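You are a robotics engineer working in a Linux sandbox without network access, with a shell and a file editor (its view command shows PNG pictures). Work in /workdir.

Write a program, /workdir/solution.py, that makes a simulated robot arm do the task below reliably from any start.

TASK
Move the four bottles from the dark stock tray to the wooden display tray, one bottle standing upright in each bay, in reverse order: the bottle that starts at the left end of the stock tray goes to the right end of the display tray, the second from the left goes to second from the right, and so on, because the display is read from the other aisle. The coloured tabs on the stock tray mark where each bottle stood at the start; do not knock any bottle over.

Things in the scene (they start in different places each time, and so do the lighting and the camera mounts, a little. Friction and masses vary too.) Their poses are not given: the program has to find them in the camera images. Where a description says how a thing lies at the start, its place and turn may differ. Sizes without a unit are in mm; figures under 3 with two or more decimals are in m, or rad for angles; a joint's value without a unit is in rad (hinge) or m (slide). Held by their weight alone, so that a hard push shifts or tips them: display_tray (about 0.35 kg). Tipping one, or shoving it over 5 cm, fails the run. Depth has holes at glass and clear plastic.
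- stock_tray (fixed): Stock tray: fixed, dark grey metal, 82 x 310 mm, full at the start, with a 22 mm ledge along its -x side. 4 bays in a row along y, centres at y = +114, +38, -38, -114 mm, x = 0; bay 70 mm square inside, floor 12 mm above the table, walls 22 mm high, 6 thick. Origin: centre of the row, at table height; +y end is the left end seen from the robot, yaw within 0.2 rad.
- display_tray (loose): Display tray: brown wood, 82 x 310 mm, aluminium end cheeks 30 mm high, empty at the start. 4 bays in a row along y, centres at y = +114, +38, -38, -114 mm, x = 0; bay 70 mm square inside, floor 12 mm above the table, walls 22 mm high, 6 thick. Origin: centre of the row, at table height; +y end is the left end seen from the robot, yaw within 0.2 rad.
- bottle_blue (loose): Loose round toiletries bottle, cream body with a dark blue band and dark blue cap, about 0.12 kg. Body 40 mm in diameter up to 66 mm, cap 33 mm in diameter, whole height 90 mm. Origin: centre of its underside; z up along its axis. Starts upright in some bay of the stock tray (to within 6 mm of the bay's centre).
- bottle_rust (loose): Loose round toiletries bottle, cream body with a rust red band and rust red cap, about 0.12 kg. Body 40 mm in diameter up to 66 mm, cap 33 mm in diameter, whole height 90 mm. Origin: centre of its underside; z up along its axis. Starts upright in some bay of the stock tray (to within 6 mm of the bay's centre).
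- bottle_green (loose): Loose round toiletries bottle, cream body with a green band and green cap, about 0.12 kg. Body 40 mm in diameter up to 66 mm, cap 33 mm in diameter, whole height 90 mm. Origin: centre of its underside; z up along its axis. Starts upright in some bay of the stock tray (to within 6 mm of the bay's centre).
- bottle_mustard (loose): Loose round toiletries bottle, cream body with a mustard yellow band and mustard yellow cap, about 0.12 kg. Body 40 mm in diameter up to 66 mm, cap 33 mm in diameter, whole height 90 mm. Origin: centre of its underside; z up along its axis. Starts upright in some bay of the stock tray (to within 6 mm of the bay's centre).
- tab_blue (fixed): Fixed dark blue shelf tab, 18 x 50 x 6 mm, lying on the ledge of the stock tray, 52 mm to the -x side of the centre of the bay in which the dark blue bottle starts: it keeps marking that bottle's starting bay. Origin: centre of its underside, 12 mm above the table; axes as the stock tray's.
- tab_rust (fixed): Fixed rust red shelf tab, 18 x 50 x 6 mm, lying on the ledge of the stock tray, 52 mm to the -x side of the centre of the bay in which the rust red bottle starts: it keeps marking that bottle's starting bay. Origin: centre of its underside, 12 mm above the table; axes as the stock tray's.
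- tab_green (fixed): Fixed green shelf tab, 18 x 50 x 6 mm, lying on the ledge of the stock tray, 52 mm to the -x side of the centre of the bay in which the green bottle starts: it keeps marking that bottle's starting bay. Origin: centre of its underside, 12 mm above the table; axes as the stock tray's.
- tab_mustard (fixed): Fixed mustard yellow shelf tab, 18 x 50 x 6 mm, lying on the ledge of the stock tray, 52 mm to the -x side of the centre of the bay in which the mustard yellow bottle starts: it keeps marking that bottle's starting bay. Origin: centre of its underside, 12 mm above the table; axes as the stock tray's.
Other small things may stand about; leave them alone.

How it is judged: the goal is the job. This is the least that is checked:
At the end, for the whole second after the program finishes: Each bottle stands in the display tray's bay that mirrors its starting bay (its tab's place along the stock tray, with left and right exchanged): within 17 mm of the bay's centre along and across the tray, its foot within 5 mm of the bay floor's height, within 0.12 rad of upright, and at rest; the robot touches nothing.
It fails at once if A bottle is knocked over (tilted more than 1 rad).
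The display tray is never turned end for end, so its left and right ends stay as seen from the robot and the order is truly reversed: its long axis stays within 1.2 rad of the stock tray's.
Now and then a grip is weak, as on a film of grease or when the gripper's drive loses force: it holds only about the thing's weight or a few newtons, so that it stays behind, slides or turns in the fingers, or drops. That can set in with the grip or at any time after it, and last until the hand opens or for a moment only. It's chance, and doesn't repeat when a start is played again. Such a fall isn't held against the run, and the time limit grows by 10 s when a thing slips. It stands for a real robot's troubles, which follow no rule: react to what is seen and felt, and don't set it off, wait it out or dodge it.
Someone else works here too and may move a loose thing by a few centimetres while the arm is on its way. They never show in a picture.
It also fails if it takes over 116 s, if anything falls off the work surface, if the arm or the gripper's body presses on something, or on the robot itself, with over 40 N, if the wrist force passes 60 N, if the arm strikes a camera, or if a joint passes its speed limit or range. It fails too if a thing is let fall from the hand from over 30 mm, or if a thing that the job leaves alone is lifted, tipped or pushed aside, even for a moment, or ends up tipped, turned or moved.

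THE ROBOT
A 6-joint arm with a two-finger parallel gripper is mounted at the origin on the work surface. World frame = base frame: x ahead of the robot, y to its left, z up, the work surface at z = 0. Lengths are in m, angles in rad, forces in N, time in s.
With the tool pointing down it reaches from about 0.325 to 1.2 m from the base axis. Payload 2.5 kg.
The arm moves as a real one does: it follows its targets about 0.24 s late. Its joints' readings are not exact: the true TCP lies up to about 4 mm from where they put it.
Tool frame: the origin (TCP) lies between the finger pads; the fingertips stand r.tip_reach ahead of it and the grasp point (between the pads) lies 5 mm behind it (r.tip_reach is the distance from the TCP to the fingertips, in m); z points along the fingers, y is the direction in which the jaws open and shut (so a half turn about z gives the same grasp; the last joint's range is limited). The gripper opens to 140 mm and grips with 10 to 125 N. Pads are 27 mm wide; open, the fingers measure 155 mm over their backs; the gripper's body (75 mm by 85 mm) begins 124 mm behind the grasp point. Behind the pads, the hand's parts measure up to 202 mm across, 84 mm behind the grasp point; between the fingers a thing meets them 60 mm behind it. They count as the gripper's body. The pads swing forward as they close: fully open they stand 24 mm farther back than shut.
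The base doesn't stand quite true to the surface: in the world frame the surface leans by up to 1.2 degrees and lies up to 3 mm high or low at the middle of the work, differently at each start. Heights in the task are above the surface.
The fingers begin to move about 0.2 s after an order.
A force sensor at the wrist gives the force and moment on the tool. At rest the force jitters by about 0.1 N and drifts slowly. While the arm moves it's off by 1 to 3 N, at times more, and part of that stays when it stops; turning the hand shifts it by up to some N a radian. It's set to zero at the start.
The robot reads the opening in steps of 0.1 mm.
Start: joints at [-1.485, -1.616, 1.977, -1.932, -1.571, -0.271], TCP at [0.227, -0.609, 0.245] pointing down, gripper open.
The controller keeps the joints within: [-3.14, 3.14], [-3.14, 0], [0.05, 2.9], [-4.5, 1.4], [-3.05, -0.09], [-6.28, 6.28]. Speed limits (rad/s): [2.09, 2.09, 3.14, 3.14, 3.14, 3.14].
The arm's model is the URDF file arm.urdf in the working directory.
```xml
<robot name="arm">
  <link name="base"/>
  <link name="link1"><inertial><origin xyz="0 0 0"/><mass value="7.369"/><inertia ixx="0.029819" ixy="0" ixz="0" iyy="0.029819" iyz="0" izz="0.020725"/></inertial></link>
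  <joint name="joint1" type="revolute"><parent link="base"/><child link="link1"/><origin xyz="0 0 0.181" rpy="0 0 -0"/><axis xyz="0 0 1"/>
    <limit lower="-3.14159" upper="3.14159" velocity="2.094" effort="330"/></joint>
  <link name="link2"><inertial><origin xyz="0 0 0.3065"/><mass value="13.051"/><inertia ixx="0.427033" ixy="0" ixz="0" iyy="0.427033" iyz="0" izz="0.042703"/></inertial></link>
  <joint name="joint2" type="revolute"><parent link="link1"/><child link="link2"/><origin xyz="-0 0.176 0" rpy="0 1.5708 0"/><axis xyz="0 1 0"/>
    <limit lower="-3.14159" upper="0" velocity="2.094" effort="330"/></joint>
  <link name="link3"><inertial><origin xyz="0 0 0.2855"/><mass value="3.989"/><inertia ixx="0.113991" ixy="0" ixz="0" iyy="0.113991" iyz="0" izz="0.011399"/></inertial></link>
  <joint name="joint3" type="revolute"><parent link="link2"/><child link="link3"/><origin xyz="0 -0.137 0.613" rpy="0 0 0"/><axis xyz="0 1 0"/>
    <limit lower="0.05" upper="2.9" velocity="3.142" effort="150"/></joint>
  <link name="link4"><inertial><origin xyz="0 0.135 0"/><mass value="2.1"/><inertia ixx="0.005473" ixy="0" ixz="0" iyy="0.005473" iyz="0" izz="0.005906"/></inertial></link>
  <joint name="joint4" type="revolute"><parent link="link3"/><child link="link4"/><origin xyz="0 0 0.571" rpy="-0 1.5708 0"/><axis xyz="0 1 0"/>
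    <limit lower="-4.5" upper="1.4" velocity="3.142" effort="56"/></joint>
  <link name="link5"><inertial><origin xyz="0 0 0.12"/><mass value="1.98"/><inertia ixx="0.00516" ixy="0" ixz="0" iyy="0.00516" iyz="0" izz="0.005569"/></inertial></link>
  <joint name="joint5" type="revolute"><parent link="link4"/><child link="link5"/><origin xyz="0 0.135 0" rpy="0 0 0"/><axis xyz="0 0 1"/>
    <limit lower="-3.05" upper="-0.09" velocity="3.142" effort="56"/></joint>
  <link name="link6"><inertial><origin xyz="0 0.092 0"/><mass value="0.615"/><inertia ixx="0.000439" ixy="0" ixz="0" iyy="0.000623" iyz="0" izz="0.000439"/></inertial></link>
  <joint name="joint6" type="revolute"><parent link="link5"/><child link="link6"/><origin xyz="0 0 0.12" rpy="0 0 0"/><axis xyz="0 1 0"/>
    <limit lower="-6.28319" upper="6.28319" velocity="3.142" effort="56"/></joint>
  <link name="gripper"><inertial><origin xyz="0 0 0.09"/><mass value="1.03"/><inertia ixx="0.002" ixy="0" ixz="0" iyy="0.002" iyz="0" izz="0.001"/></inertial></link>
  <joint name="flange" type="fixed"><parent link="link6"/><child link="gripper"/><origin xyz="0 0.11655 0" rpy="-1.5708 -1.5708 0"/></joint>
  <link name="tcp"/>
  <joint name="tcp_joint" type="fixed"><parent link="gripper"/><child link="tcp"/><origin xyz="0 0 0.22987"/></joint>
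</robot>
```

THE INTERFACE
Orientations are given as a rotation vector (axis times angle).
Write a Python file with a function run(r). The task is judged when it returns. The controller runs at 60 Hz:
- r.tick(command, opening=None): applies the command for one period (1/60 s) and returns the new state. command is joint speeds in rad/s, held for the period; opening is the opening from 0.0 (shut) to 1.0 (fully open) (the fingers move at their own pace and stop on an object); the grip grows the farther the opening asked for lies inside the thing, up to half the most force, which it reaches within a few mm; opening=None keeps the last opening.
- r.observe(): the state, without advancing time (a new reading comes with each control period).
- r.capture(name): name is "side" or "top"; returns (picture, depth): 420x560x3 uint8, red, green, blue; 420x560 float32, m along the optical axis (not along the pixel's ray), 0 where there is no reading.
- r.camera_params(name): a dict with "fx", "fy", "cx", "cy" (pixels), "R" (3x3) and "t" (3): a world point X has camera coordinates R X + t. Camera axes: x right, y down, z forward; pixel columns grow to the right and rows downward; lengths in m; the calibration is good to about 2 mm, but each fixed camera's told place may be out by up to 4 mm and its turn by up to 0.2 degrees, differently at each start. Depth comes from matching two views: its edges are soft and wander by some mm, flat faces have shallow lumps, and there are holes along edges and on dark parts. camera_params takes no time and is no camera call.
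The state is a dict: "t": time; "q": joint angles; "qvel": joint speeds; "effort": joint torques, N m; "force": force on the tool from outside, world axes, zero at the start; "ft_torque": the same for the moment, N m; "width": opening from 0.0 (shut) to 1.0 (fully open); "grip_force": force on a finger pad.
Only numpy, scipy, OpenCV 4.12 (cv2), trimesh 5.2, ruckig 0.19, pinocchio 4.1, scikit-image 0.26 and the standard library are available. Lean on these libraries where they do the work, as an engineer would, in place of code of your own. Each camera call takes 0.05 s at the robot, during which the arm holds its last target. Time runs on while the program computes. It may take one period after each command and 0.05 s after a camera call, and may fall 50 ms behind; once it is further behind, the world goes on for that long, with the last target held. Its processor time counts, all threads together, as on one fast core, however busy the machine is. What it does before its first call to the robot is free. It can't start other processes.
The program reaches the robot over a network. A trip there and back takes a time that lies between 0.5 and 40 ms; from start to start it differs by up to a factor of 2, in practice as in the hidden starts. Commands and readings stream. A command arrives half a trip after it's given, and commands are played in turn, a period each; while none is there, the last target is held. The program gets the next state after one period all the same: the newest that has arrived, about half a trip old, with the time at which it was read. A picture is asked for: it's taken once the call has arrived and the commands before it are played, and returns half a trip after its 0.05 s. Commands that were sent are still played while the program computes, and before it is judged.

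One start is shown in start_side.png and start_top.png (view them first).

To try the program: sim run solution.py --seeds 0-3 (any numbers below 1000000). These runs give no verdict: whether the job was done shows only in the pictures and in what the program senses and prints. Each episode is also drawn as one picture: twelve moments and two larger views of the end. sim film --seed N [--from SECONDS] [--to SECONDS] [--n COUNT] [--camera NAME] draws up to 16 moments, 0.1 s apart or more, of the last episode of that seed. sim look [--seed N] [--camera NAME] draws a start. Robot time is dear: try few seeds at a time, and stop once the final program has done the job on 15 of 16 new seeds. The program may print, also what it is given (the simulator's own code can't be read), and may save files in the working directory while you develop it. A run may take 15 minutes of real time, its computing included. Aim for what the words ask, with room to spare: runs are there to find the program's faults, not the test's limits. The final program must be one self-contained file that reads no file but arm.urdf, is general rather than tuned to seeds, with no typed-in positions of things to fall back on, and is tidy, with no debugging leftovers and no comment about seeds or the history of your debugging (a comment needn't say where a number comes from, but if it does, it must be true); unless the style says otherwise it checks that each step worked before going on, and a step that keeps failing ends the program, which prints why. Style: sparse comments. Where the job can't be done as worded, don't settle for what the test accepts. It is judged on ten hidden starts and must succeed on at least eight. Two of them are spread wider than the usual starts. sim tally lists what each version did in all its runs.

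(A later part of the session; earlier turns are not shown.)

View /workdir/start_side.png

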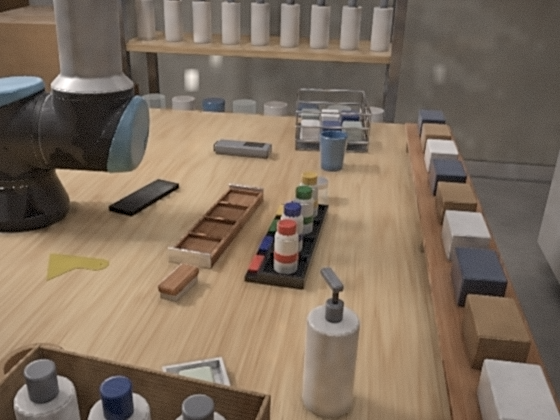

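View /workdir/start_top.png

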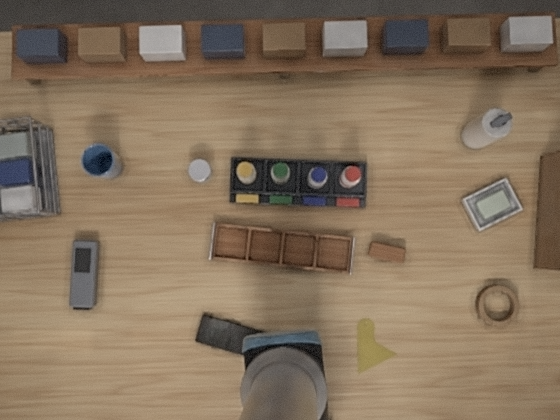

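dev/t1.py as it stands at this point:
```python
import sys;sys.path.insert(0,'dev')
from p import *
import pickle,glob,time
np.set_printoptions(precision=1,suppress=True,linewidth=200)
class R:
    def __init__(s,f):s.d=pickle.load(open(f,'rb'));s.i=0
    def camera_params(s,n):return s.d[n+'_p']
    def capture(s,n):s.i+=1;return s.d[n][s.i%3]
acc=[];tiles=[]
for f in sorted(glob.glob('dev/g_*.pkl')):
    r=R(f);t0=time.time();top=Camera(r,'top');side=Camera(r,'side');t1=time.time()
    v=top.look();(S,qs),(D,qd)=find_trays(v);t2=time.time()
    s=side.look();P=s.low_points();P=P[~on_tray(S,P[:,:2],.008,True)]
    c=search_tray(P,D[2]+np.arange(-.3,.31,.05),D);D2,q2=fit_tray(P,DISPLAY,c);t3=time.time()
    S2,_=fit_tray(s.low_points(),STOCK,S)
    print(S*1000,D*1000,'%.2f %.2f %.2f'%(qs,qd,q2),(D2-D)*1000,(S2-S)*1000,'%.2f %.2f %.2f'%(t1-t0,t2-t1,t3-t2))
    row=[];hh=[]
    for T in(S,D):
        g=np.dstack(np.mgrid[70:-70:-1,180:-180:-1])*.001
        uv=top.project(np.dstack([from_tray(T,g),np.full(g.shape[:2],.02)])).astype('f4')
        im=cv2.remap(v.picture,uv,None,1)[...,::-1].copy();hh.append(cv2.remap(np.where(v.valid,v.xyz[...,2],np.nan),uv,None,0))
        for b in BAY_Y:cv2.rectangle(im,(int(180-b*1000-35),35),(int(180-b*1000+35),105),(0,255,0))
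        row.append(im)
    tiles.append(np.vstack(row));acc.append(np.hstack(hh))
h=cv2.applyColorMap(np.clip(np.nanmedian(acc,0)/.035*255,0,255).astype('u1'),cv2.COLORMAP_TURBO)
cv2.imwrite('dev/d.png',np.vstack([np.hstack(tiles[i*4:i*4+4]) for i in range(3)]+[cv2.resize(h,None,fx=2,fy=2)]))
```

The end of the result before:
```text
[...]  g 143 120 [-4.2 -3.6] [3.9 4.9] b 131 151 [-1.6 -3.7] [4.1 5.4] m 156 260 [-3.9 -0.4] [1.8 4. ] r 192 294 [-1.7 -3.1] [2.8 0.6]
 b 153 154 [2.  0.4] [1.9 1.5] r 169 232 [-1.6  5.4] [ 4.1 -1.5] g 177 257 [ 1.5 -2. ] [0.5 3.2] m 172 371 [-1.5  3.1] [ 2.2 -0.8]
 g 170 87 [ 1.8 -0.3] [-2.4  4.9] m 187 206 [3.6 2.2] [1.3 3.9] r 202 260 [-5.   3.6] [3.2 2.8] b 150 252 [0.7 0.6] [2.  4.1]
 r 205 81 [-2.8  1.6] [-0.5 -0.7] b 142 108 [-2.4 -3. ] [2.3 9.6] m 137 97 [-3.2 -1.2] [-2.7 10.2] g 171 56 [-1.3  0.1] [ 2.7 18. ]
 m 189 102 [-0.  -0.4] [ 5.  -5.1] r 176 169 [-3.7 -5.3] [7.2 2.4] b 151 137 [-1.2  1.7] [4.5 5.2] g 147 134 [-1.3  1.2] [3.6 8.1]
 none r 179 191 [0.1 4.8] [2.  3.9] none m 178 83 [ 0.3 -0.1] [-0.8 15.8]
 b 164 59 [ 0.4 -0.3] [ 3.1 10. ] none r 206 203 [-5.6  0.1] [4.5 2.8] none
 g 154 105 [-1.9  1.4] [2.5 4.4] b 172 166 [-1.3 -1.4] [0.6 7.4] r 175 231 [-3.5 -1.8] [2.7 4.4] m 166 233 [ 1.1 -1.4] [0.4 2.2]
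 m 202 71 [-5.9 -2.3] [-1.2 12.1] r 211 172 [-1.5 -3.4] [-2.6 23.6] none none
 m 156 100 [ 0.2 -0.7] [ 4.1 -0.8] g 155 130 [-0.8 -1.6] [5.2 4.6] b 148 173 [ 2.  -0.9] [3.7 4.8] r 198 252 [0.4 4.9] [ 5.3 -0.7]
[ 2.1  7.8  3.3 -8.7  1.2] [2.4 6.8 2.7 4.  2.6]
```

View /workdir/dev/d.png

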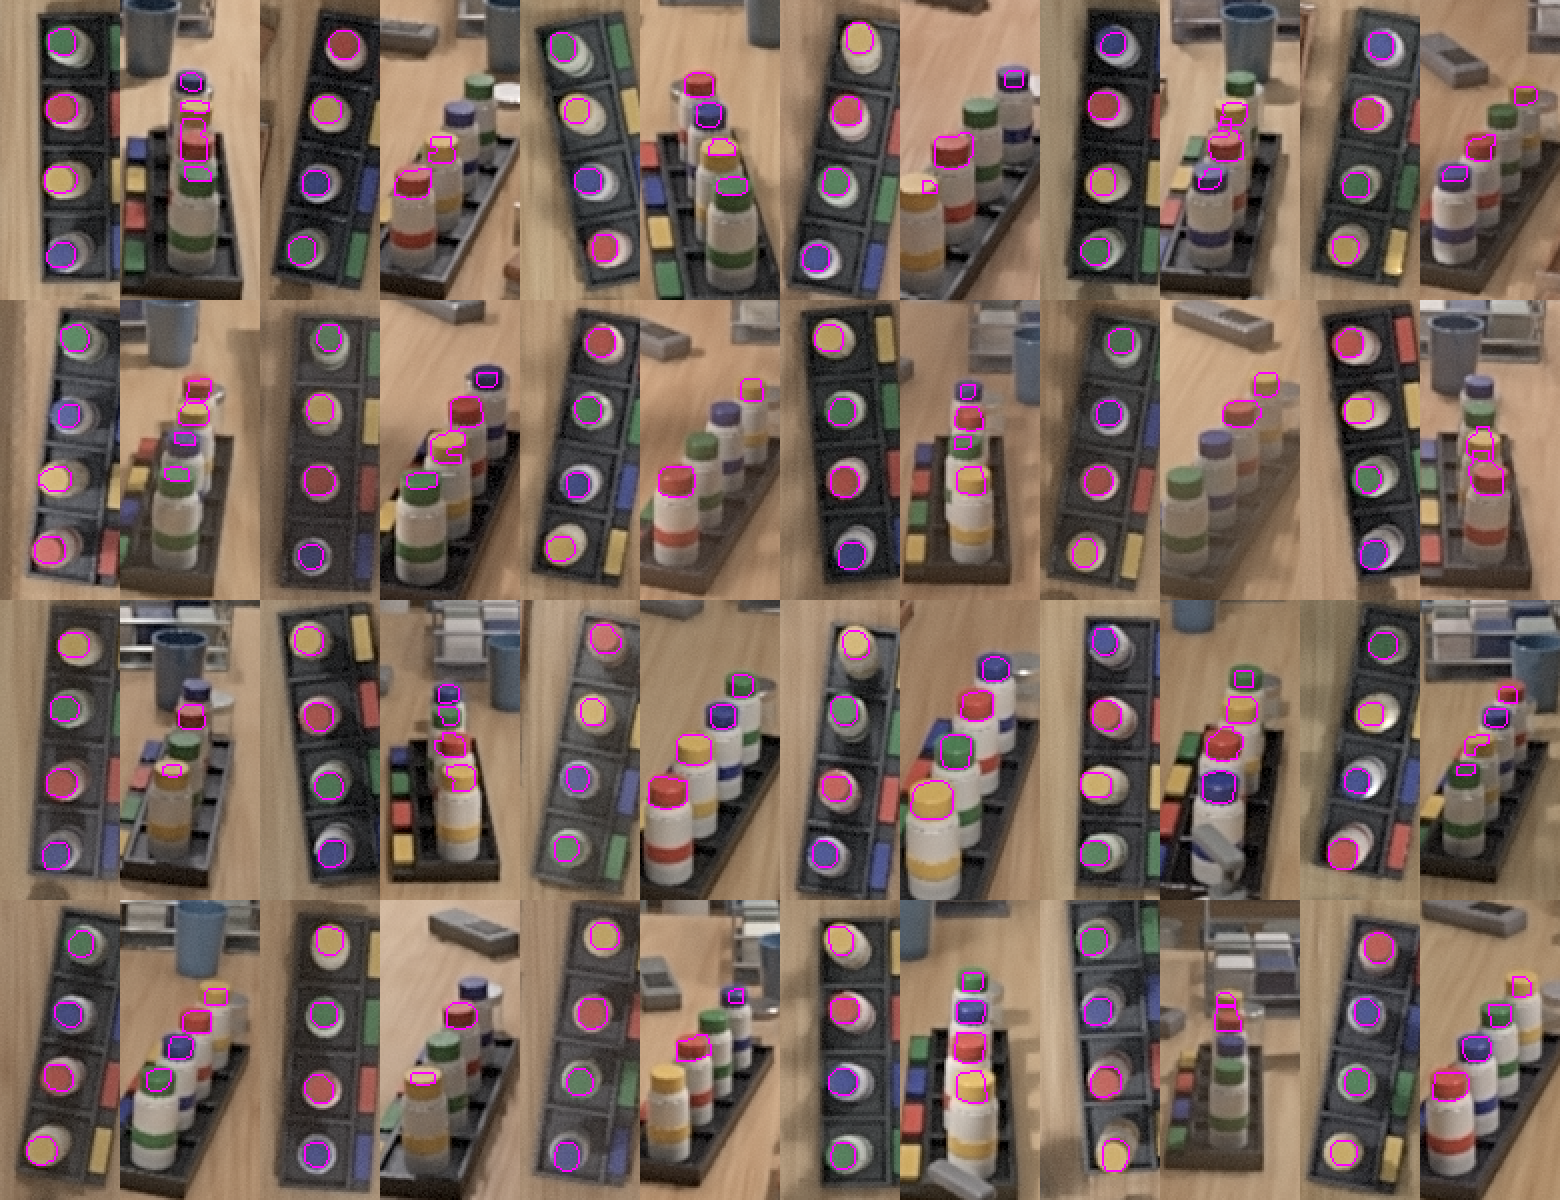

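```bash
cd /workdir; cat > dev/a.py <<'E'
import pinocchio as pin
from ruckig import InputParameter, Ruckig, Trajectory

RATE, STROKE = 60.0, 0.140


def profile(speed, accel):
    """Jerk-limited progress from 0 to 1, one sample per control period."""
    task, trajectory = InputParameter(1), Trajectory(1)
    task.current_position, task.target_position = [0.0], [1.0]
    task.max_velocity, task.max_acceleration, task.max_jerk = [speed], [accel], [12 * accel]
    Ruckig(1).calculate(task, trajectory)
    times = np.minimum(np.arange(1, trajectory.duration * RATE + 1) / RATE, trajectory.duration)
    return np.array([trajectory.at_time(t)[0][0] for t in times])


def hand_down(yaw):
    """Tool pointing down, jaws closing along the direction yaw."""
    y = -np.array([np.cos(yaw), np.sin(yaw), 0.0])
    return np.column_stack([np.cross(y, -UP), y, -UP])


class Arm:
    """Moves the grasp point in the table frame."""

    def __init__(self, r, plane):
        self.r = r
        self.model = pin.buildModelFromUrdf("arm.urdf")
        self.data, self.tcp = self.model.createData(), self.model.getFrameId("tcp")
        axes = table_axes(plane)
        self.table = pin.SE3(axes, MIDDLE + plane[2] * UP - axes @ MIDDLE)
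        self.tool = pin.SE3(np.eye(3), -0.005 * UP)
        self.state = r.observe()
        self.target = np.array(self.state["q"])

    def pose(self, q):
        pin.framesForwardKinematics(self.model, self.data, q)
        pose = self.table.actInv(self.data.oMf[self.tcp] * self.tool)
        return pose.translation.copy(), pose.rotation.copy()

    @property
    def position(self):
        return self.pose(self.state["q"])[0]

    @property
    def width(self):
        return self.state["width"] * STROKE

    def solve(self, p, R, q, steps=2):
        goal = self.table * pin.SE3(R, p) * self.tool.inverse()
        for _ in range(steps):
            J = pin.computeFrameJacobian(self.model, self.data, q, self.tcp)
            pin.framesForwardKinematics(self.model, self.data, q)
            error = pin.log6(self.data.oMf[self.tcp].actInv(goal)).vector
            q = q + np.linalg.solve(J.T @ J + 1e-6 * np.eye(6), J.T @ error)
        return q

    def step(self, q=None, opening=None):
        speed = np.zeros(6) if q is None else (q - self.target) * RATE
        speed /= max(1.0, np.max(abs(speed) / (0.8 * self.model.velocityLimit)))
        self.target = self.target + speed / RATE
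        self.state = self.r.tick(speed, None if opening is None else opening / STROKE)

    def wait(self, seconds):
        for _ in range(round(seconds * RATE)):
            self.step()

    def move(self, p, R=None, speed=0.5, accel=1.5):
        p0, R0 = self.pose(self.target)
        turn = np.zeros(3) if R is None else pin.log3(R0.T @ R)
        length = max(np.linalg.norm(p - p0), 0.3 * np.linalg.norm(turn), 1e-4)
        for s in profile(speed / length, accel / length):
            self.step(self.solve(p0 + s * (p - p0), R0 @ pin.exp3(s * turn), self.target))
E
cat > dev/rec.py <<'E'

import pickle as _pk, time as _tm
class _Rec:
    def __init__(s,r):s.r=r;s.S=[];s.C=[];s.tip_reach=r.tip_reach;s.P={n:r.camera_params(n) for n in('top','side')}
    def camera_params(s,n):return s.P[n]
    def observe(s):return s.r.observe()
    def tick(s,c,opening=None):
        x=s.r.tick(c,opening);s.S.append((c,opening,x));return x
    def capture(s,n):
        x=s.r.capture(n);s.C.append((n,len(s.S),x,s.r.observe()));return x
_run=run
def run(r):
    R=_Rec(r);tag=int(abs(R.P['top']['t'][0]*1e7)+abs(R.P['top']['t'][1]*1e7))%1000000;print('log',tag)
    try:_run(R)
    finally:_pk.dump((R.P,R.S,R.C),open(f'/workdir/dev/log_{tag}.pkl','wb'))
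E
cat > dev/e1.py <<'E'
def run(r):
    top,side=Camera(r,'top'),Camera(r,'side')
    plane=(top.plane+side.plane)/2;plane[2]=np.clip(plane[2],-.003,.003)
    arm=Arm(r,plane);home=arm.pose(arm.target)
    v=top.look();side.look();(S,_),(D,_)=find_trays(v);o=read_tabs(v,S)
    def L(m):print(m,'%.2f'%arm.state['t'],len(r.S),(arm.position*1000).round(1),((arm.pose(arm.target)[0]-arm.position)*1000).round(1),arm.state['force'].round(1),round(arm.width*1000,1),round(arm.state['grip_force'],1))
    P={}
    for n in o:
        B=cap_blobs(v,n,v.valid&(v.xyz[...,2]>.06)&on_tray(S,v.xyz[...,:2],.03))[0]
        ray=top.ray(np.argwhere(B).mean(0)[::-1]);P[n]=(top.origin+ray*(.095-top.origin[2])/ray[2])[:2]
    for i,n in enumerate(o[:2]):
        p=P[n];g=from_tray(D,[0,BAY_Y[3-i]]);G=FLOOR+.044
        arm.step(opening=.08)
        arm.move(np.append(p,.25),hand_down(S[2]));arm.move(np.append(p,.14));arm.wait(.5);L('hover');top.look();side.look()
        arm.move(np.append(p,G),speed=.12);arm.wait(.5);L('down');side.look()
        arm.step(opening=.025);arm.wait(1.2);L('grip');side.look()
        arm.move(np.append(p,G+.02),speed=.1);arm.wait(.5);L('lift');side.look();top.look()
        via=from_tray(D,[0,np.clip(to_tray(D,p)[1],-.114,.114)]) if i==0 else from_tray(D,[0,.038])
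        arm.move(np.append(via,G+.028),hand_down(D[2]),speed=.12,accel=.5);arm.wait(.5);L('via');side.look();top.look()
        arm.move(np.append(g,G+.028),hand_down(D[2]),speed=.12,accel=.5);arm.wait(.5);L('bay');side.look();top.look()
        arm.move(np.append(g,G+.005),speed=.05);arm.wait(.5);L('pre');f0=arm.state['force'][2]
        for k in range(120):
            arm.step(arm.solve(np.append(g,G+.005-k*.006/60),hand_down(D[2]),arm.target))
            if arm.state['force'][2]-f0>2.5:break
        L('touch');arm.wait(.5);L('after');side.look()
        arm.step(opening=.08);arm.wait(.8);L('open');arm.move(np.append(g,.25));arm.wait(.3)
    arm.move(*home);arm.wait(.4);top.look();side.look()
E
cat dev/p.py dev/a.py dev/e1.py dev/rec.py > dev/x.py; sim run dev/x.py --seeds 0-1; ls pics
```

```text
seed 0: ran (33.47 s, 0.32 s of it while the program computed)
  peaks (forces smoothed over 0.04 s; joint_speed as a share of its limit): {'wrist_N': 18.61, 'joint_speed': 0.49}
  printed:
    log 492040
    hover 3.33 176 [549.9 -10.2 140.8] [-0.   0.  -0.8] [ 0.3 -0.2  0. ] 79.9 0.0
    down 4.80 258 [549.9 -10.2  56.5] [ 0.  -0.  -0.5] [ 0.3  0.  -0.1] 79.9 0.0
    grip 6.07 331 [550.3 -10.3  56.4] [-0.4  0.2 -0.4] [ 0.1 -0.   5.3] 37.9 61.4
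    lift 6.97 382 [549.9 -10.2  75.6] [ 0.  -0.   0.4] [-0.2 -0.1 -1.1] 37.9 61.4
    via 8.97 496 [676.1   2.   83.9] [0.3 0.  0.1] [ 0.  -0.4 -0.9] 37.9 61.4
    bay 10.23 565 [680.  -36.   83.9] [ 0.1 -0.3  0.1] [ 0.   0.2 -0.9] 37.9 61.4
    pre 11.40 629 [680.  -36.3  61.2] [ 0.1 -0.  -0.2] [-0.2 -0.1 -0.6] 37.9 61.4
    touch 12.32 684 [680.  -36.3  56.9] [ 0.1 -0.  -1.3] [-1.6  0.9  5. ] 37.9 61.3
    after 12.82 714 [681.  -36.6  56.7] [-0.9  0.3 -1.1] [-3.3  1.  16.9] 37.9 62.5
    open 13.69 763 [680.1 -36.3  55.6] [ 0. -0.  0.] [0.2 0.3 0.3] 79.9 0.0
    hover 16.71 944 [529.2 -90.  140.8] [-0.   0.  -0.8] [0.3 0.2 0.1] 79.9 0.0
    down 18.18 1026 [529.2 -90.   56.5] [ 0.  -0.  -0.5] [ 0.5  0.  -0.1] 79.9 0.0
    grip 19.45 1099 [529.6 -90.2  56.3] [-0.3  0.2 -0.3] [-0.1  0.   4.5] 37.9 61.4
    lift 20.35 1150 [529.2 -90.   75.6] [ 0.  -0.   0.4] [ 0.2  0.  -1.2] 37.9 61.4
    via 23.33 1323 [665.3 114.7  83.9] [0.2 0.2 0.1] [-0.1  0.2 -1.1] 37.9 61.4
    bay 24.91 1411 [672.7  39.6  83.9] [ 0.1 -0.3  0.1] [-0.3  0.3 -1. ] 37.9 61.4
    pre 26.08 1475 [672.7  39.3  61.1] [ 0.1 -0.  -0.1] [-0.1  0.1 -0.8] 37.9 61.4
    touch 27.05 1533 [672.7  39.3  56.6] [ 0.1 -0.  -1.3] [-1.8  0.1  4.9] 37.9 61.4
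    after 27.55 1563 [673.7  39.2  56.4] [-0.9  0.2 -1.1] [-4.1  0.5 17.5] 37.9 62.3
    open 28.42 1612 [672.8  39.3  55.3] [ 0. -0.  0.] [-0.2  0.4  0.4] 79.9 0.0
seed 1: ran (34.95 s, 0.24 s of it while the program computed)
  peaks (forces smoothed over 0.04 s; joint_speed as a share of its limit): {'wrist_N': 23.67, 'joint_speed': 0.63}
  printed:
    log 671780
    hover 3.48 186 [598.7  49.5 140.8] [-0.   0.  -0.8] [0.1 0.3 0.1] 79.9 0.0
    down 4.95 268 [598.7  49.5  56.5] [ 0.  -0.  -0.5] [ 0.  -0.2  0.3] 79.9 0.0
    grip 6.22 341 [599.1  49.4  56.4] [-0.4  0.1 -0.4] [ 0.4 -0.   4.7] 37.9 61.6
    lift 7.12 392 [598.6  49.5  75.6] [ 0.1 -0.   0.4] [ 0.1  0.1 -1.2] 37.9 61.4
    via 9.76 544 [394.2  57.1  83.9] [-0.2 -0.   0.1] [-0.1  0.  -1.2] 37.9 61.4
    bay 10.88 605 [393.2  36.3  83.9] [ 0.1 -0.3  0.1] [ 0.3 -0.  -1.3] 37.9 61.4
    pre 12.05 669 [393.1  36.1  61.1] [ 0.1 -0.  -0.1] [-0.2 -0.2 -1.3] 37.9 61.4
    touch 13.17 736 [393.2  36.1  55.7] [ 0.1 -0.  -1.3] [-1.5  0.6  3.9] 37.9 61.3
    after 13.67 766 [394.3  35.7  55.5] [-1.1  0.4 -1.1] [-4.5  1.9 22.2] 37.9 62.9
    open 14.54 815 [393.3  36.1  54.4] [-0.  0. -0.] [0.1 0.2 0.4] 79.9 0.0
    hover 17.69 1004 [612.6 -23.6 140.8] [-0.   0.  -0.8] [ 0.1  0.4 -0.2] 79.9 0.0
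    down 19.16 1086 [612.6 -23.5  56.5] [ 0.  -0.  -0.5] [-0.1 -0.2  0.1] 79.9 0.0
    grip 20.43 1159 [613.  -23.7  56.4] [-0.4  0.1 -0.4] [ 0.4 -0.1  4.2] 37.9 61.6
    lift 21.33 1210 [612.5 -23.5  75.6] [ 0.1 -0.   0.4] [ 0.1  0.1 -1.4] 37.9 61.4
    via 24.77 1410 [399.  187.8  83.9] [-0.1  0.2  0.1] [ 0.2 -0.1 -1.3] 37.9 61.4
    bay 26.33 1498 [396.  112.3  83.9] [ 0.1 -0.3  0.1] [ 0.2  0.1 -1.3] 37.9 61.4
    pre 27.51 1562 [395.9 112.   61.1] [ 0.1 -0.  -0.1] [ 0.2  0.  -1.1] 37.9 61.4
    touch 28.68 1632 [396.  112.   55.4] [ 0.1 -0.  -1.3] [-2.  -0.3  5.3] 37.9 61.4
    after 29.18 1662 [397.3 111.8  55.2] [-1.2  0.2 -1.1] [-4.5  0.6 21.9] 37.9 62.9
    open 30.04 1711 [396.1 112.   54.1] [-0. -0. -0.] [0.3 0.1 0.2] 79.9 0.0
seed 0 drawn, picture: /workdir/pics/film_26_0.png
seed 1 drawn, picture: /workdir/pics/film_26_1.png
2 run
film_26_0.png
film_26_1.png
```

```bash
cd /workdir; cat > dev/t3.py <<'E'
import pickle,numpy as np,cv2,sys
P,S,C=pickle.load(open('dev/log_492040.pkl','rb'))
T=[c[2][0][40:360,110:450,::-1] for c in C[2:] if c[0]=='top'][:8]
Q=[cv2.resize(c[2][0][110:300,200:370,::-1],None,fx=2,fy=2) for c in C[2:] if c[0]=='side'][1:9]
cv2.imwrite('dev/d.png',np.vstack([np.hstack(T[:4]),np.hstack(T[4:]),np.hstack(Q[:4]),np.hstack(Q[4:])]))
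F=np.array([s[2]['force'] for s in S]);im=np.full((600,1500,3),255,'u1')
for y in range(-3,4):cv2.line(im,(0,300-y*80),(1500,300-y*80),(200,200,200))
for k,c in enumerate([(0,0,255),(0,160,0),(255,0,0)]):cv2.polylines(im,[np.c_[np.arange(len(F))*1500/len(F),300-F[:,k]*80].astype('i4')],False,c)
cv2.imwrite('dev/d2.png',im)
for s in S[258:331:3]:print(round(s[2]['t'],2),round(s[2]['width']*140,1),round(s[2]['grip_force'],1),s[2]['force'].round(1))
E
python dev/t3.py
```

View /workdir/dev/d.png

View /workdir/dev/d2.png

View /workdir/pics/film_26_0.png

```text
4.87 79.9 0.0 [ 0.1 -0.1  0.2]
4.92 79.9 0.0 [0.3 0.1 0.2]
4.97 79.9 0.0 [ 0.2 -0.   0.2]
5.02 79.9 0.0 [ 0.  -0.1  0.1]
5.07 77.7 0.0 [ 0.1 -0.2 -0.1]
5.12 66.0 0.0 [ 0.1 -0.1 -0. ]
5.17 53.5 0.0 [-0.1 -0.5 -0.1]
5.22 41.0 0.5 [ 0.2 -0.2  0.5]
5.27 37.9 61.4 [ 0.5 -0.3  1.8]
5.32 37.9 61.4 [-0.1 -0.1  5. ]
5.37 37.9 61.4 [ 0.4 -0.   5.1]
5.42 37.9 61.4 [0.1 0.  4.9]
5.47 37.9 61.4 [0.  0.1 5.1]
5.52 37.9 61.4 [-0.1 -0.1  5.1]
5.57 37.9 61.4 [-0.1 -0.2  5.1]
5.62 37.9 61.4 [-0.   0.   5.3]
5.67 37.9 61.4 [-0.  -0.   5.4]
5.72 37.9 61.4 [-0.   0.3  4.8]
5.77 37.9 61.4 [ 0.  -0.   4.9]
5.82 37.9 61.4 [0.3 0.2 5.1]
5.87 37.9 61.4 [-0.   0.   5.3]
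5.92 37.9 61.4 [0.2 0.1 5.1]
5.97 37.9 61.4 [-0.1 -0.2  5.3]
6.02 37.9 61.4 [-0.1  0.2  5.1]
6.07 37.9 61.4 [ 0.1 -0.   5.3]
```

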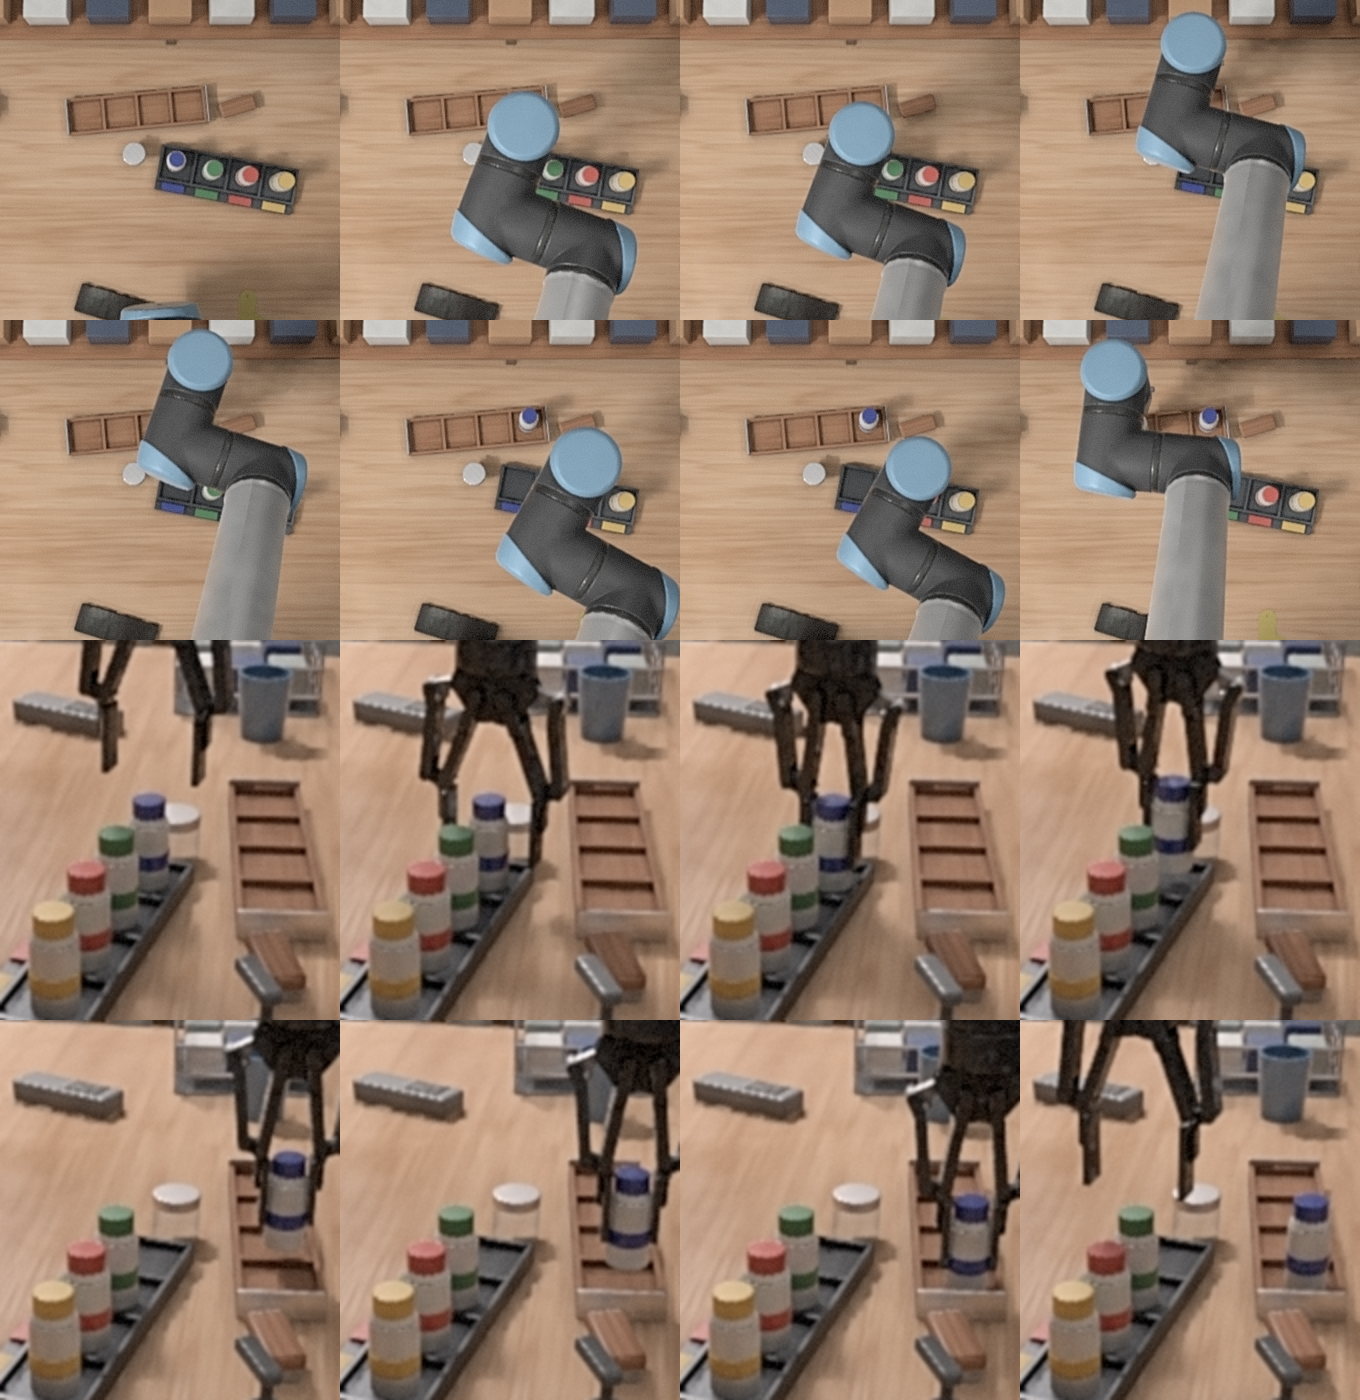

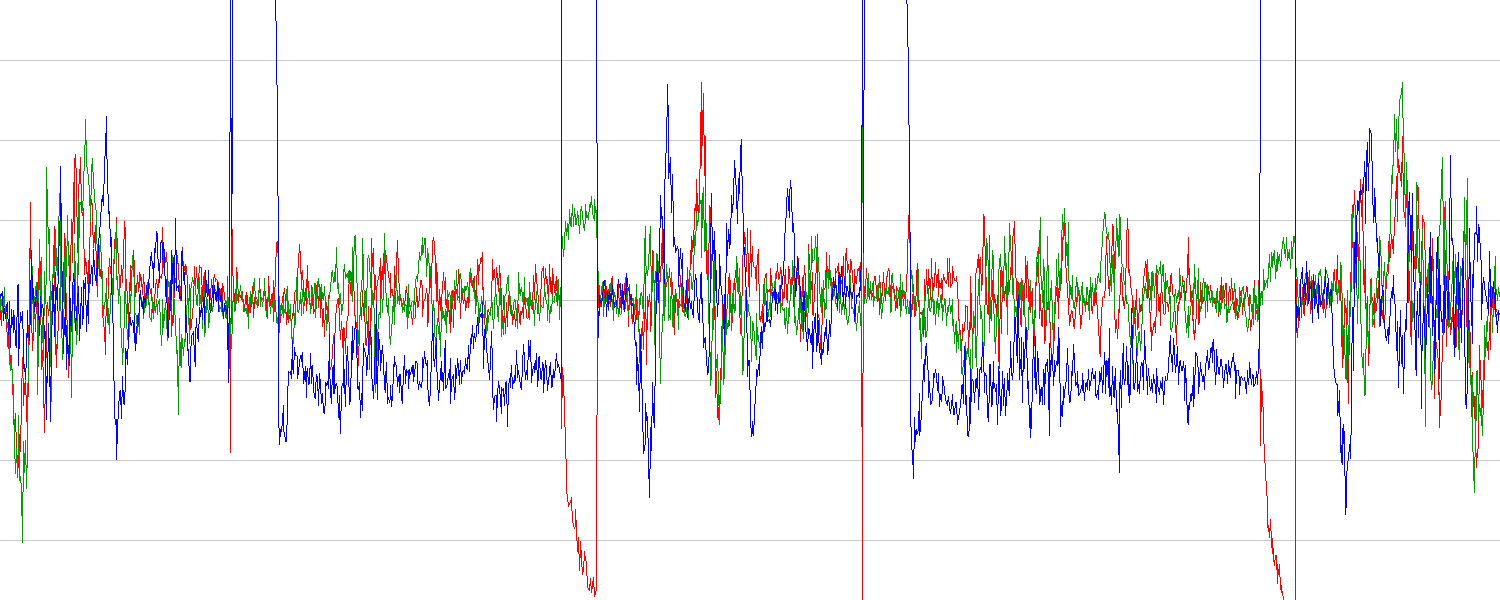

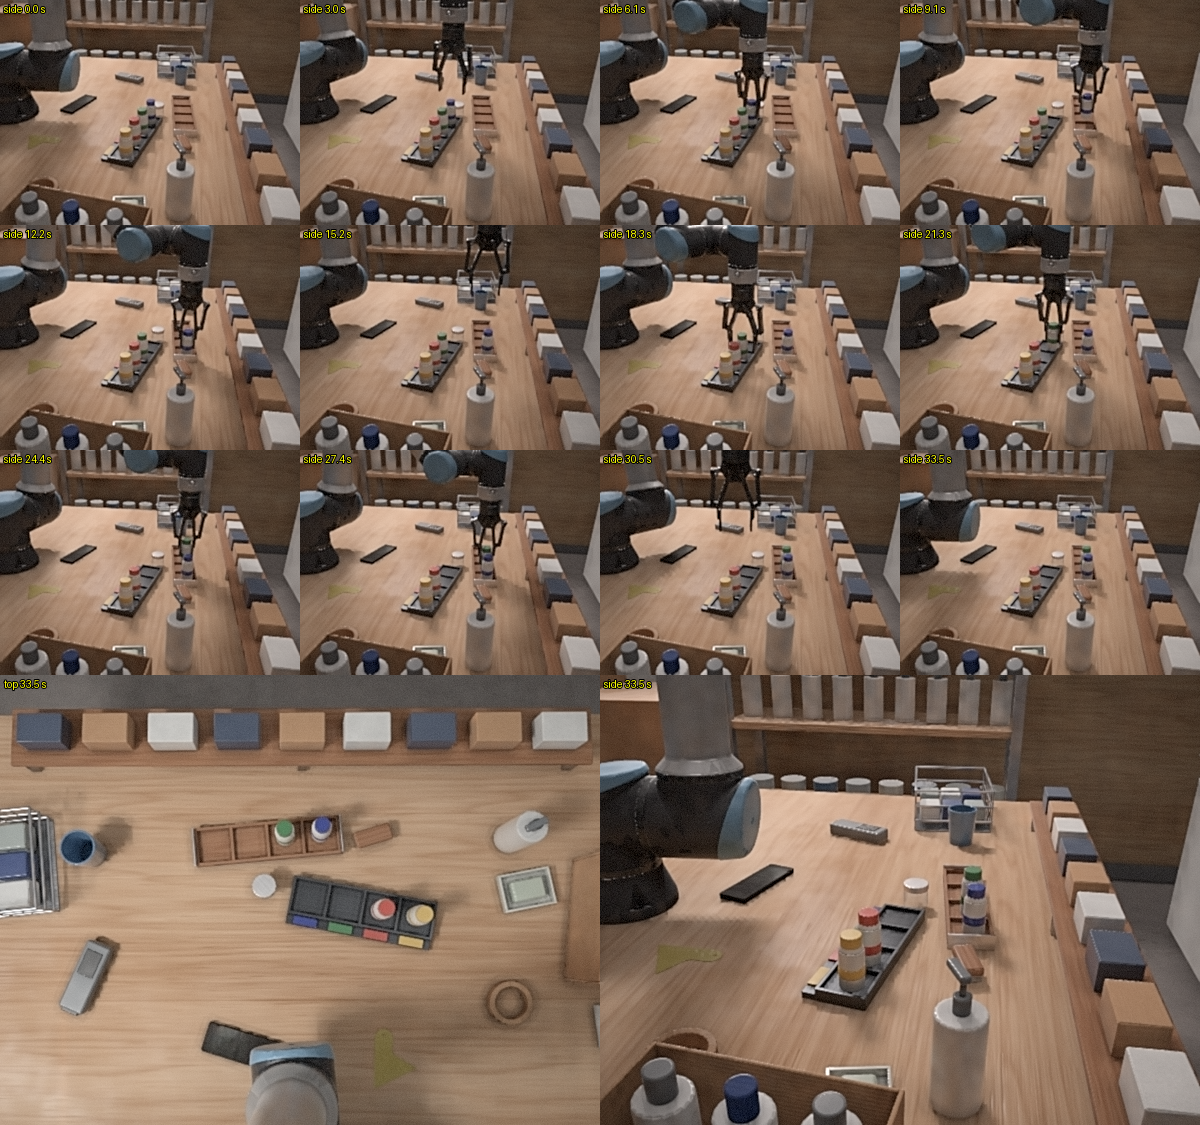

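```bash
cd /workdir; cat > dev/t4.py <<'E'
exec(open('dev/t1.py').read().split('acc=')[0])
exec(open('dev/a.py').read())
from scipy.signal import lfilter
P,S,C=pickle.load(open('dev/log_492040.pkl','rb'))
c=np.cumsum([s[0] for s in S],0)[:170,0]/60;q=np.array([s[2]['q'][0] for s in S])[:170];q-=q[0]
o=[]
for d in range(16):
  for t1 in np.arange(.005,.25,.01):
    for t2 in np.arange(.005,t1+.001,.01):
      y=np.r_[np.zeros(d),c][:170]
      for t in(t1,t2):a=1-np.exp(-1/60/t);y=lfilter([a],[1,a-1],y)
      o.append((np.std(y-q),d,t1,t2))
print(sorted(o)[:3])
M=0
for f in sorted(glob.glob('dev/g_*.pkl')):
    r=R(f);v=Camera(r,'top').look();X=v.xyz[v.depth>0];X=X[(np.hypot(X[:,0],X[:,1])>.42)&(X[:,0]<.8)&(X[:,1]<.4)];k=np.argsort(X[:,2])[-5];print(X[k]*1000,end='')
print()
class Cap:
    def __init__(s,view,foot):
        s.foot=foot;cam=view.camera;s.cam=cam
        c=foot+UP*.08;s.px=cam.project(c);s.range=np.linalg.norm(c-cam.origin)
        s.pic=view.picture
    def match(s,view,foot):
        c=foot+UP*.08;px=s.cam.project(c);k=s.range/np.linalg.norm(c-s.cam.origin)
        unit=s.cam.focal[0]/s.range
        def cut(pic,px,unit,w,h):
            M=np.array([[unit*.001,0,px[0]-w*unit*.001],[0,unit*.001,px[1]-h*unit*.001]])
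            return cv2.warpAffine(pic,M,(2*w+1,2*h+1),flags=cv2.INTER_LINEAR|cv2.WARP_INVERSE_MAP)
        T=cut(s.pic,s.px,unit,18,24)[6:];W=cut(view.picture,px,unit*k,18+30,24+30)[6:]
        out=[]
        for f in(lambda x:x.astype('f4'),lambda x:(x+8.).astype('f4')/(x+8.).sum(2,keepdims=True).astype('f4')):
            sc=cv2.matchTemplate(f(W),f(T),cv2.TM_CCOEFF_NORMED);_,pk,_,l=cv2.minMaxLoc(sc);out.append((round(pk,2),l[0]-30,l[1]-30))
        return out
for L in('492040','671780'):
    P,S,C=pickle.load(open(f'dev/log_{L}.pkl','rb'))
    class Q:
        i=0
        def camera_params(s,n):return P[n]
        def capture(s,n):s.i+=1;return C[s.i-1][2]
        def observe(s):return S[0][2]
    r=Q();top,side=Camera(r,'top'),Camera(r,'side');plane=(top.plane+side.plane)/2;plane[2]=np.clip(plane[2],-.003,.003);arm=Arm(r,plane)
    v=top.look();s0=side.look();(St,_),(D,_)=find_trays(v);o=read_tabs(v,St)
    P0=s0.low_points();off=fit_tray(P0,DISPLAY,D)[0]-D
    sides=[c for c in C[4:] if c[0]=='side']
    for i,n in enumerate(o[:2]):
        B=cap_blobs(v,n,v.valid&(v.xyz[...,2]>.06)&on_tray(St,v.xyz[...,:2],.03))[0]
        ray=top.ray(np.argwhere(B).mean(0)[::-1]);p=(top.origin+ray*(.095-top.origin[2])/ray[2]);p[2]=FLOOR;o3=np.append(off[:2],0)
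        cap=Cap(s0,p+o3)
        for j,c in enumerate(sides[7*i:7*i+7]):
            foot=p if j<2 else arm.pose(c[3]['q'])[0]-UP*.044
            V=View(side,*c[2]);Pt=V.low_points()-o3;Pt=Pt[~on_tray(St,Pt[:,:2],.008,True)]
            k=[x for x in C if x[0]=='top' and x[1]==c[1]]
            d1=fit_tray(Pt,DISPLAY,D)
            if k:Pt=np.vstack([Pt,View(top,*k[0][2]).low_points()]);Pt=Pt[~on_tray(St,Pt[:,:2],.008,True)]
            d2=fit_tray(Pt,DISPLAY,search_tray(Pt,D[2]+np.arange(-.3,.31,.05),D))
            print(n,j,cap.match(V,foot+o3),(d1[0]-D)*1000,(d2[0]-D)*1000,round(d2[1],2))
E
OMP_NUM_THREADS=1 python dev/t4.py
```

```text
[(np.float64(0.00043209214993693523), 3, np.float64(0.13499999999999998), np.float64(0.06499999999999999)), (np.float64(0.0007183810793349609), 3, np.float64(0.12499999999999999), np.float64(0.075)), (np.float64(0.0007582603721949097), 3, np.float64(0.145), np.float64(0.054999999999999986))]
[ 694.2 -492.4  181.6][ 676.7 -446.2  179.2][ 637.7 -500.9  181.3][ 664.2 -432.5  180.7][ 666.9 -430.9  180.7][ 609.8 -436.8  179.7][ 650.2 -491.8  181.4][ 668.2 -440.9  181.1][ 676.4 -494.4  181.3][ 686.9 -430.8  181. ][ 696.7 -455.9  180.7][ 648.2 -443.3  181.1][ 649.2 -488.2  180.4][ 673.1 -463.4  183.1][ 709.  -496.2  181.5][ 665.9 -446.7  180.3][ 664.9 -420.7  180.9][ 646.  -443.8  181.9][ 635.2 -479.8  183.3][ 614.6 -428.   181.8][ 614.2 -406.1  181.1][ 642.3 -429.1  180.8][ 673.6 -492.7  181.1][ 631.6 -427.4  179.7]
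blue 0 [(0.99, 0, 0), (1.0, 0, 0)] [-0.2  1.2 -2.5] [ 0.   1.2 -0.1] 0.94
blue 1 [(0.98, 0, 0), (0.99, 0, 0)] [-0.2 -0.1  8.4] [-0.2 -0.1  8.4] 0.9
blue 2 [(0.64, 6, 1), (0.88, 4, 2)] [-0.8  0.4 15.1] [-0.8  0.4 15.1] 0.92
blue 3 [(0.64, 7, 1), (0.89, 4, 1)] [-0.1 -0.5 -0.4] [-0.1 -0.  -4. ] 0.95
blue 4 [(0.76, 4, 1), (0.92, 3, 2)] [-0.7 -1.  13.5] [ 0.2 -0.6  3.2] 0.91
blue 5 [(0.66, 4, 2), (0.92, 2, 1)] [-0.3 -0.4  4.2] [ 0.1  0.2 -1.5] 0.9
blue 6 [(0.73, 5, 1), (0.92, 2, 1)] [-1.2 -0.4 10.7] [  5.7 -72.1  11.2] 0.66
green 0 [(0.98, 0, 0), (0.97, -1, 0)] [ 0.6 -0.4  7. ] [ 0.4 -0.6  7.2] 0.9
green 1 [(0.96, 0, 0), (0.95, -2, 0)] [-0.3 -0.4 14.1] [-0.3 -0.4 14.1] 0.82
green 2 [(0.63, -28, 30), (0.86, 1, 1)] [ 0.2 -0.9  1. ] [ 0.2 -1.   1. ] 0.81
green 3 [(0.64, 7, 1), (0.79, 1, 1)] [ 0.1 -0.   2.9] [-0.1  0.   5. ] 0.9
green 4 [(0.6, 5, 1), (0.83, -1, 1)] [-1.3 -0.3  8.6] [-1. -1.  7.] 0.81
green 5 [(0.74, 4, 1), (0.82, 2, 1)] [-1.3 -0.9 12.7] [-0.2 -0.2  1.7] 0.84
green 6 [(0.62, 3, 1), (0.7, -1, 0)] [-0.  -0.2  1.7] [  6.8 -76.6  -6.6] 0.66
rust 0 [(0.99, 0, 0), (1.0, 0, 0)] [-0.3 -0.5 -5.5] [-0.1 -0.6 -2.9] 0.92
rust 1 [(0.98, 0, 0), (0.99, 0, 0)] [-0.7 -0.4 -2.7] [-0.7 -0.4 -2.7] 0.87
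rust 2 [(0.76, -2, 1), (0.96, -4, 1)] [-1.2 -0.  -3. ] [-1.2 -0.1 -3. ] 0.88
rust 3 [(0.71, -2, 1), (0.86, -3, 1)] [-0.7 -1.2 -2.4] [-0.2 -0.9 -2.8] 0.92
rust 4 [(0.54, -1, 0), (0.83, -3, 1)] [  0.2  -1.8 -13.9] [ 0.1 -0.6 -5. ] 0.9
rust 5 [(0.57, -1, 0), (0.8, -3, 1)] [-0.2 -1.2 -4.9] [-0.  -0.7 -2.1] 0.89
rust 6 [(0.55, -2, -1), (0.81, -3, 0)] [-0.1 -0.6 -3.2] [-0.1 -0.7 -3.2] 0.75
blue 0 [(0.94, 0, 0), (0.99, 0, 1)] [-0.8 -0.9 -3.5] [-0.1 -0.6 -1.8] 0.89
blue 1 [(0.93, 0, 0), (0.99, 0, 1)] [-1.2 -0.4  0.1] [-1.2 -0.4  0. ] 0.77
blue 2 [(0.81, -2, 0), (0.97, -2, 1)] [-0.1 -1.1 -5.1] [-0.1 -1.2 -5.1] 0.79
blue 3 [(0.8, -3, 1), (0.95, -2, 2)] [ -1.4   0.6 -10.5] [-0.2  0.1 -0.3] 0.88
blue 4 [(0.61, -2, 0), (0.88, 0, 3)] [  0.2  -0.4 -10.8] [ 0.5 -1.1 -9. ] 0.85
blue 5 [(0.55, -2, 0), (0.91, 0, 4)] [-0.6 -1.2 -7.3] [-0.2 -0.8 -1.8] 0.86
blue 6 [(0.6, -3, 0), (0.79, 2, 2)] [-0.3 -0.7 -6.1] [-0.3 -0.8 -6.2] 0.73
```

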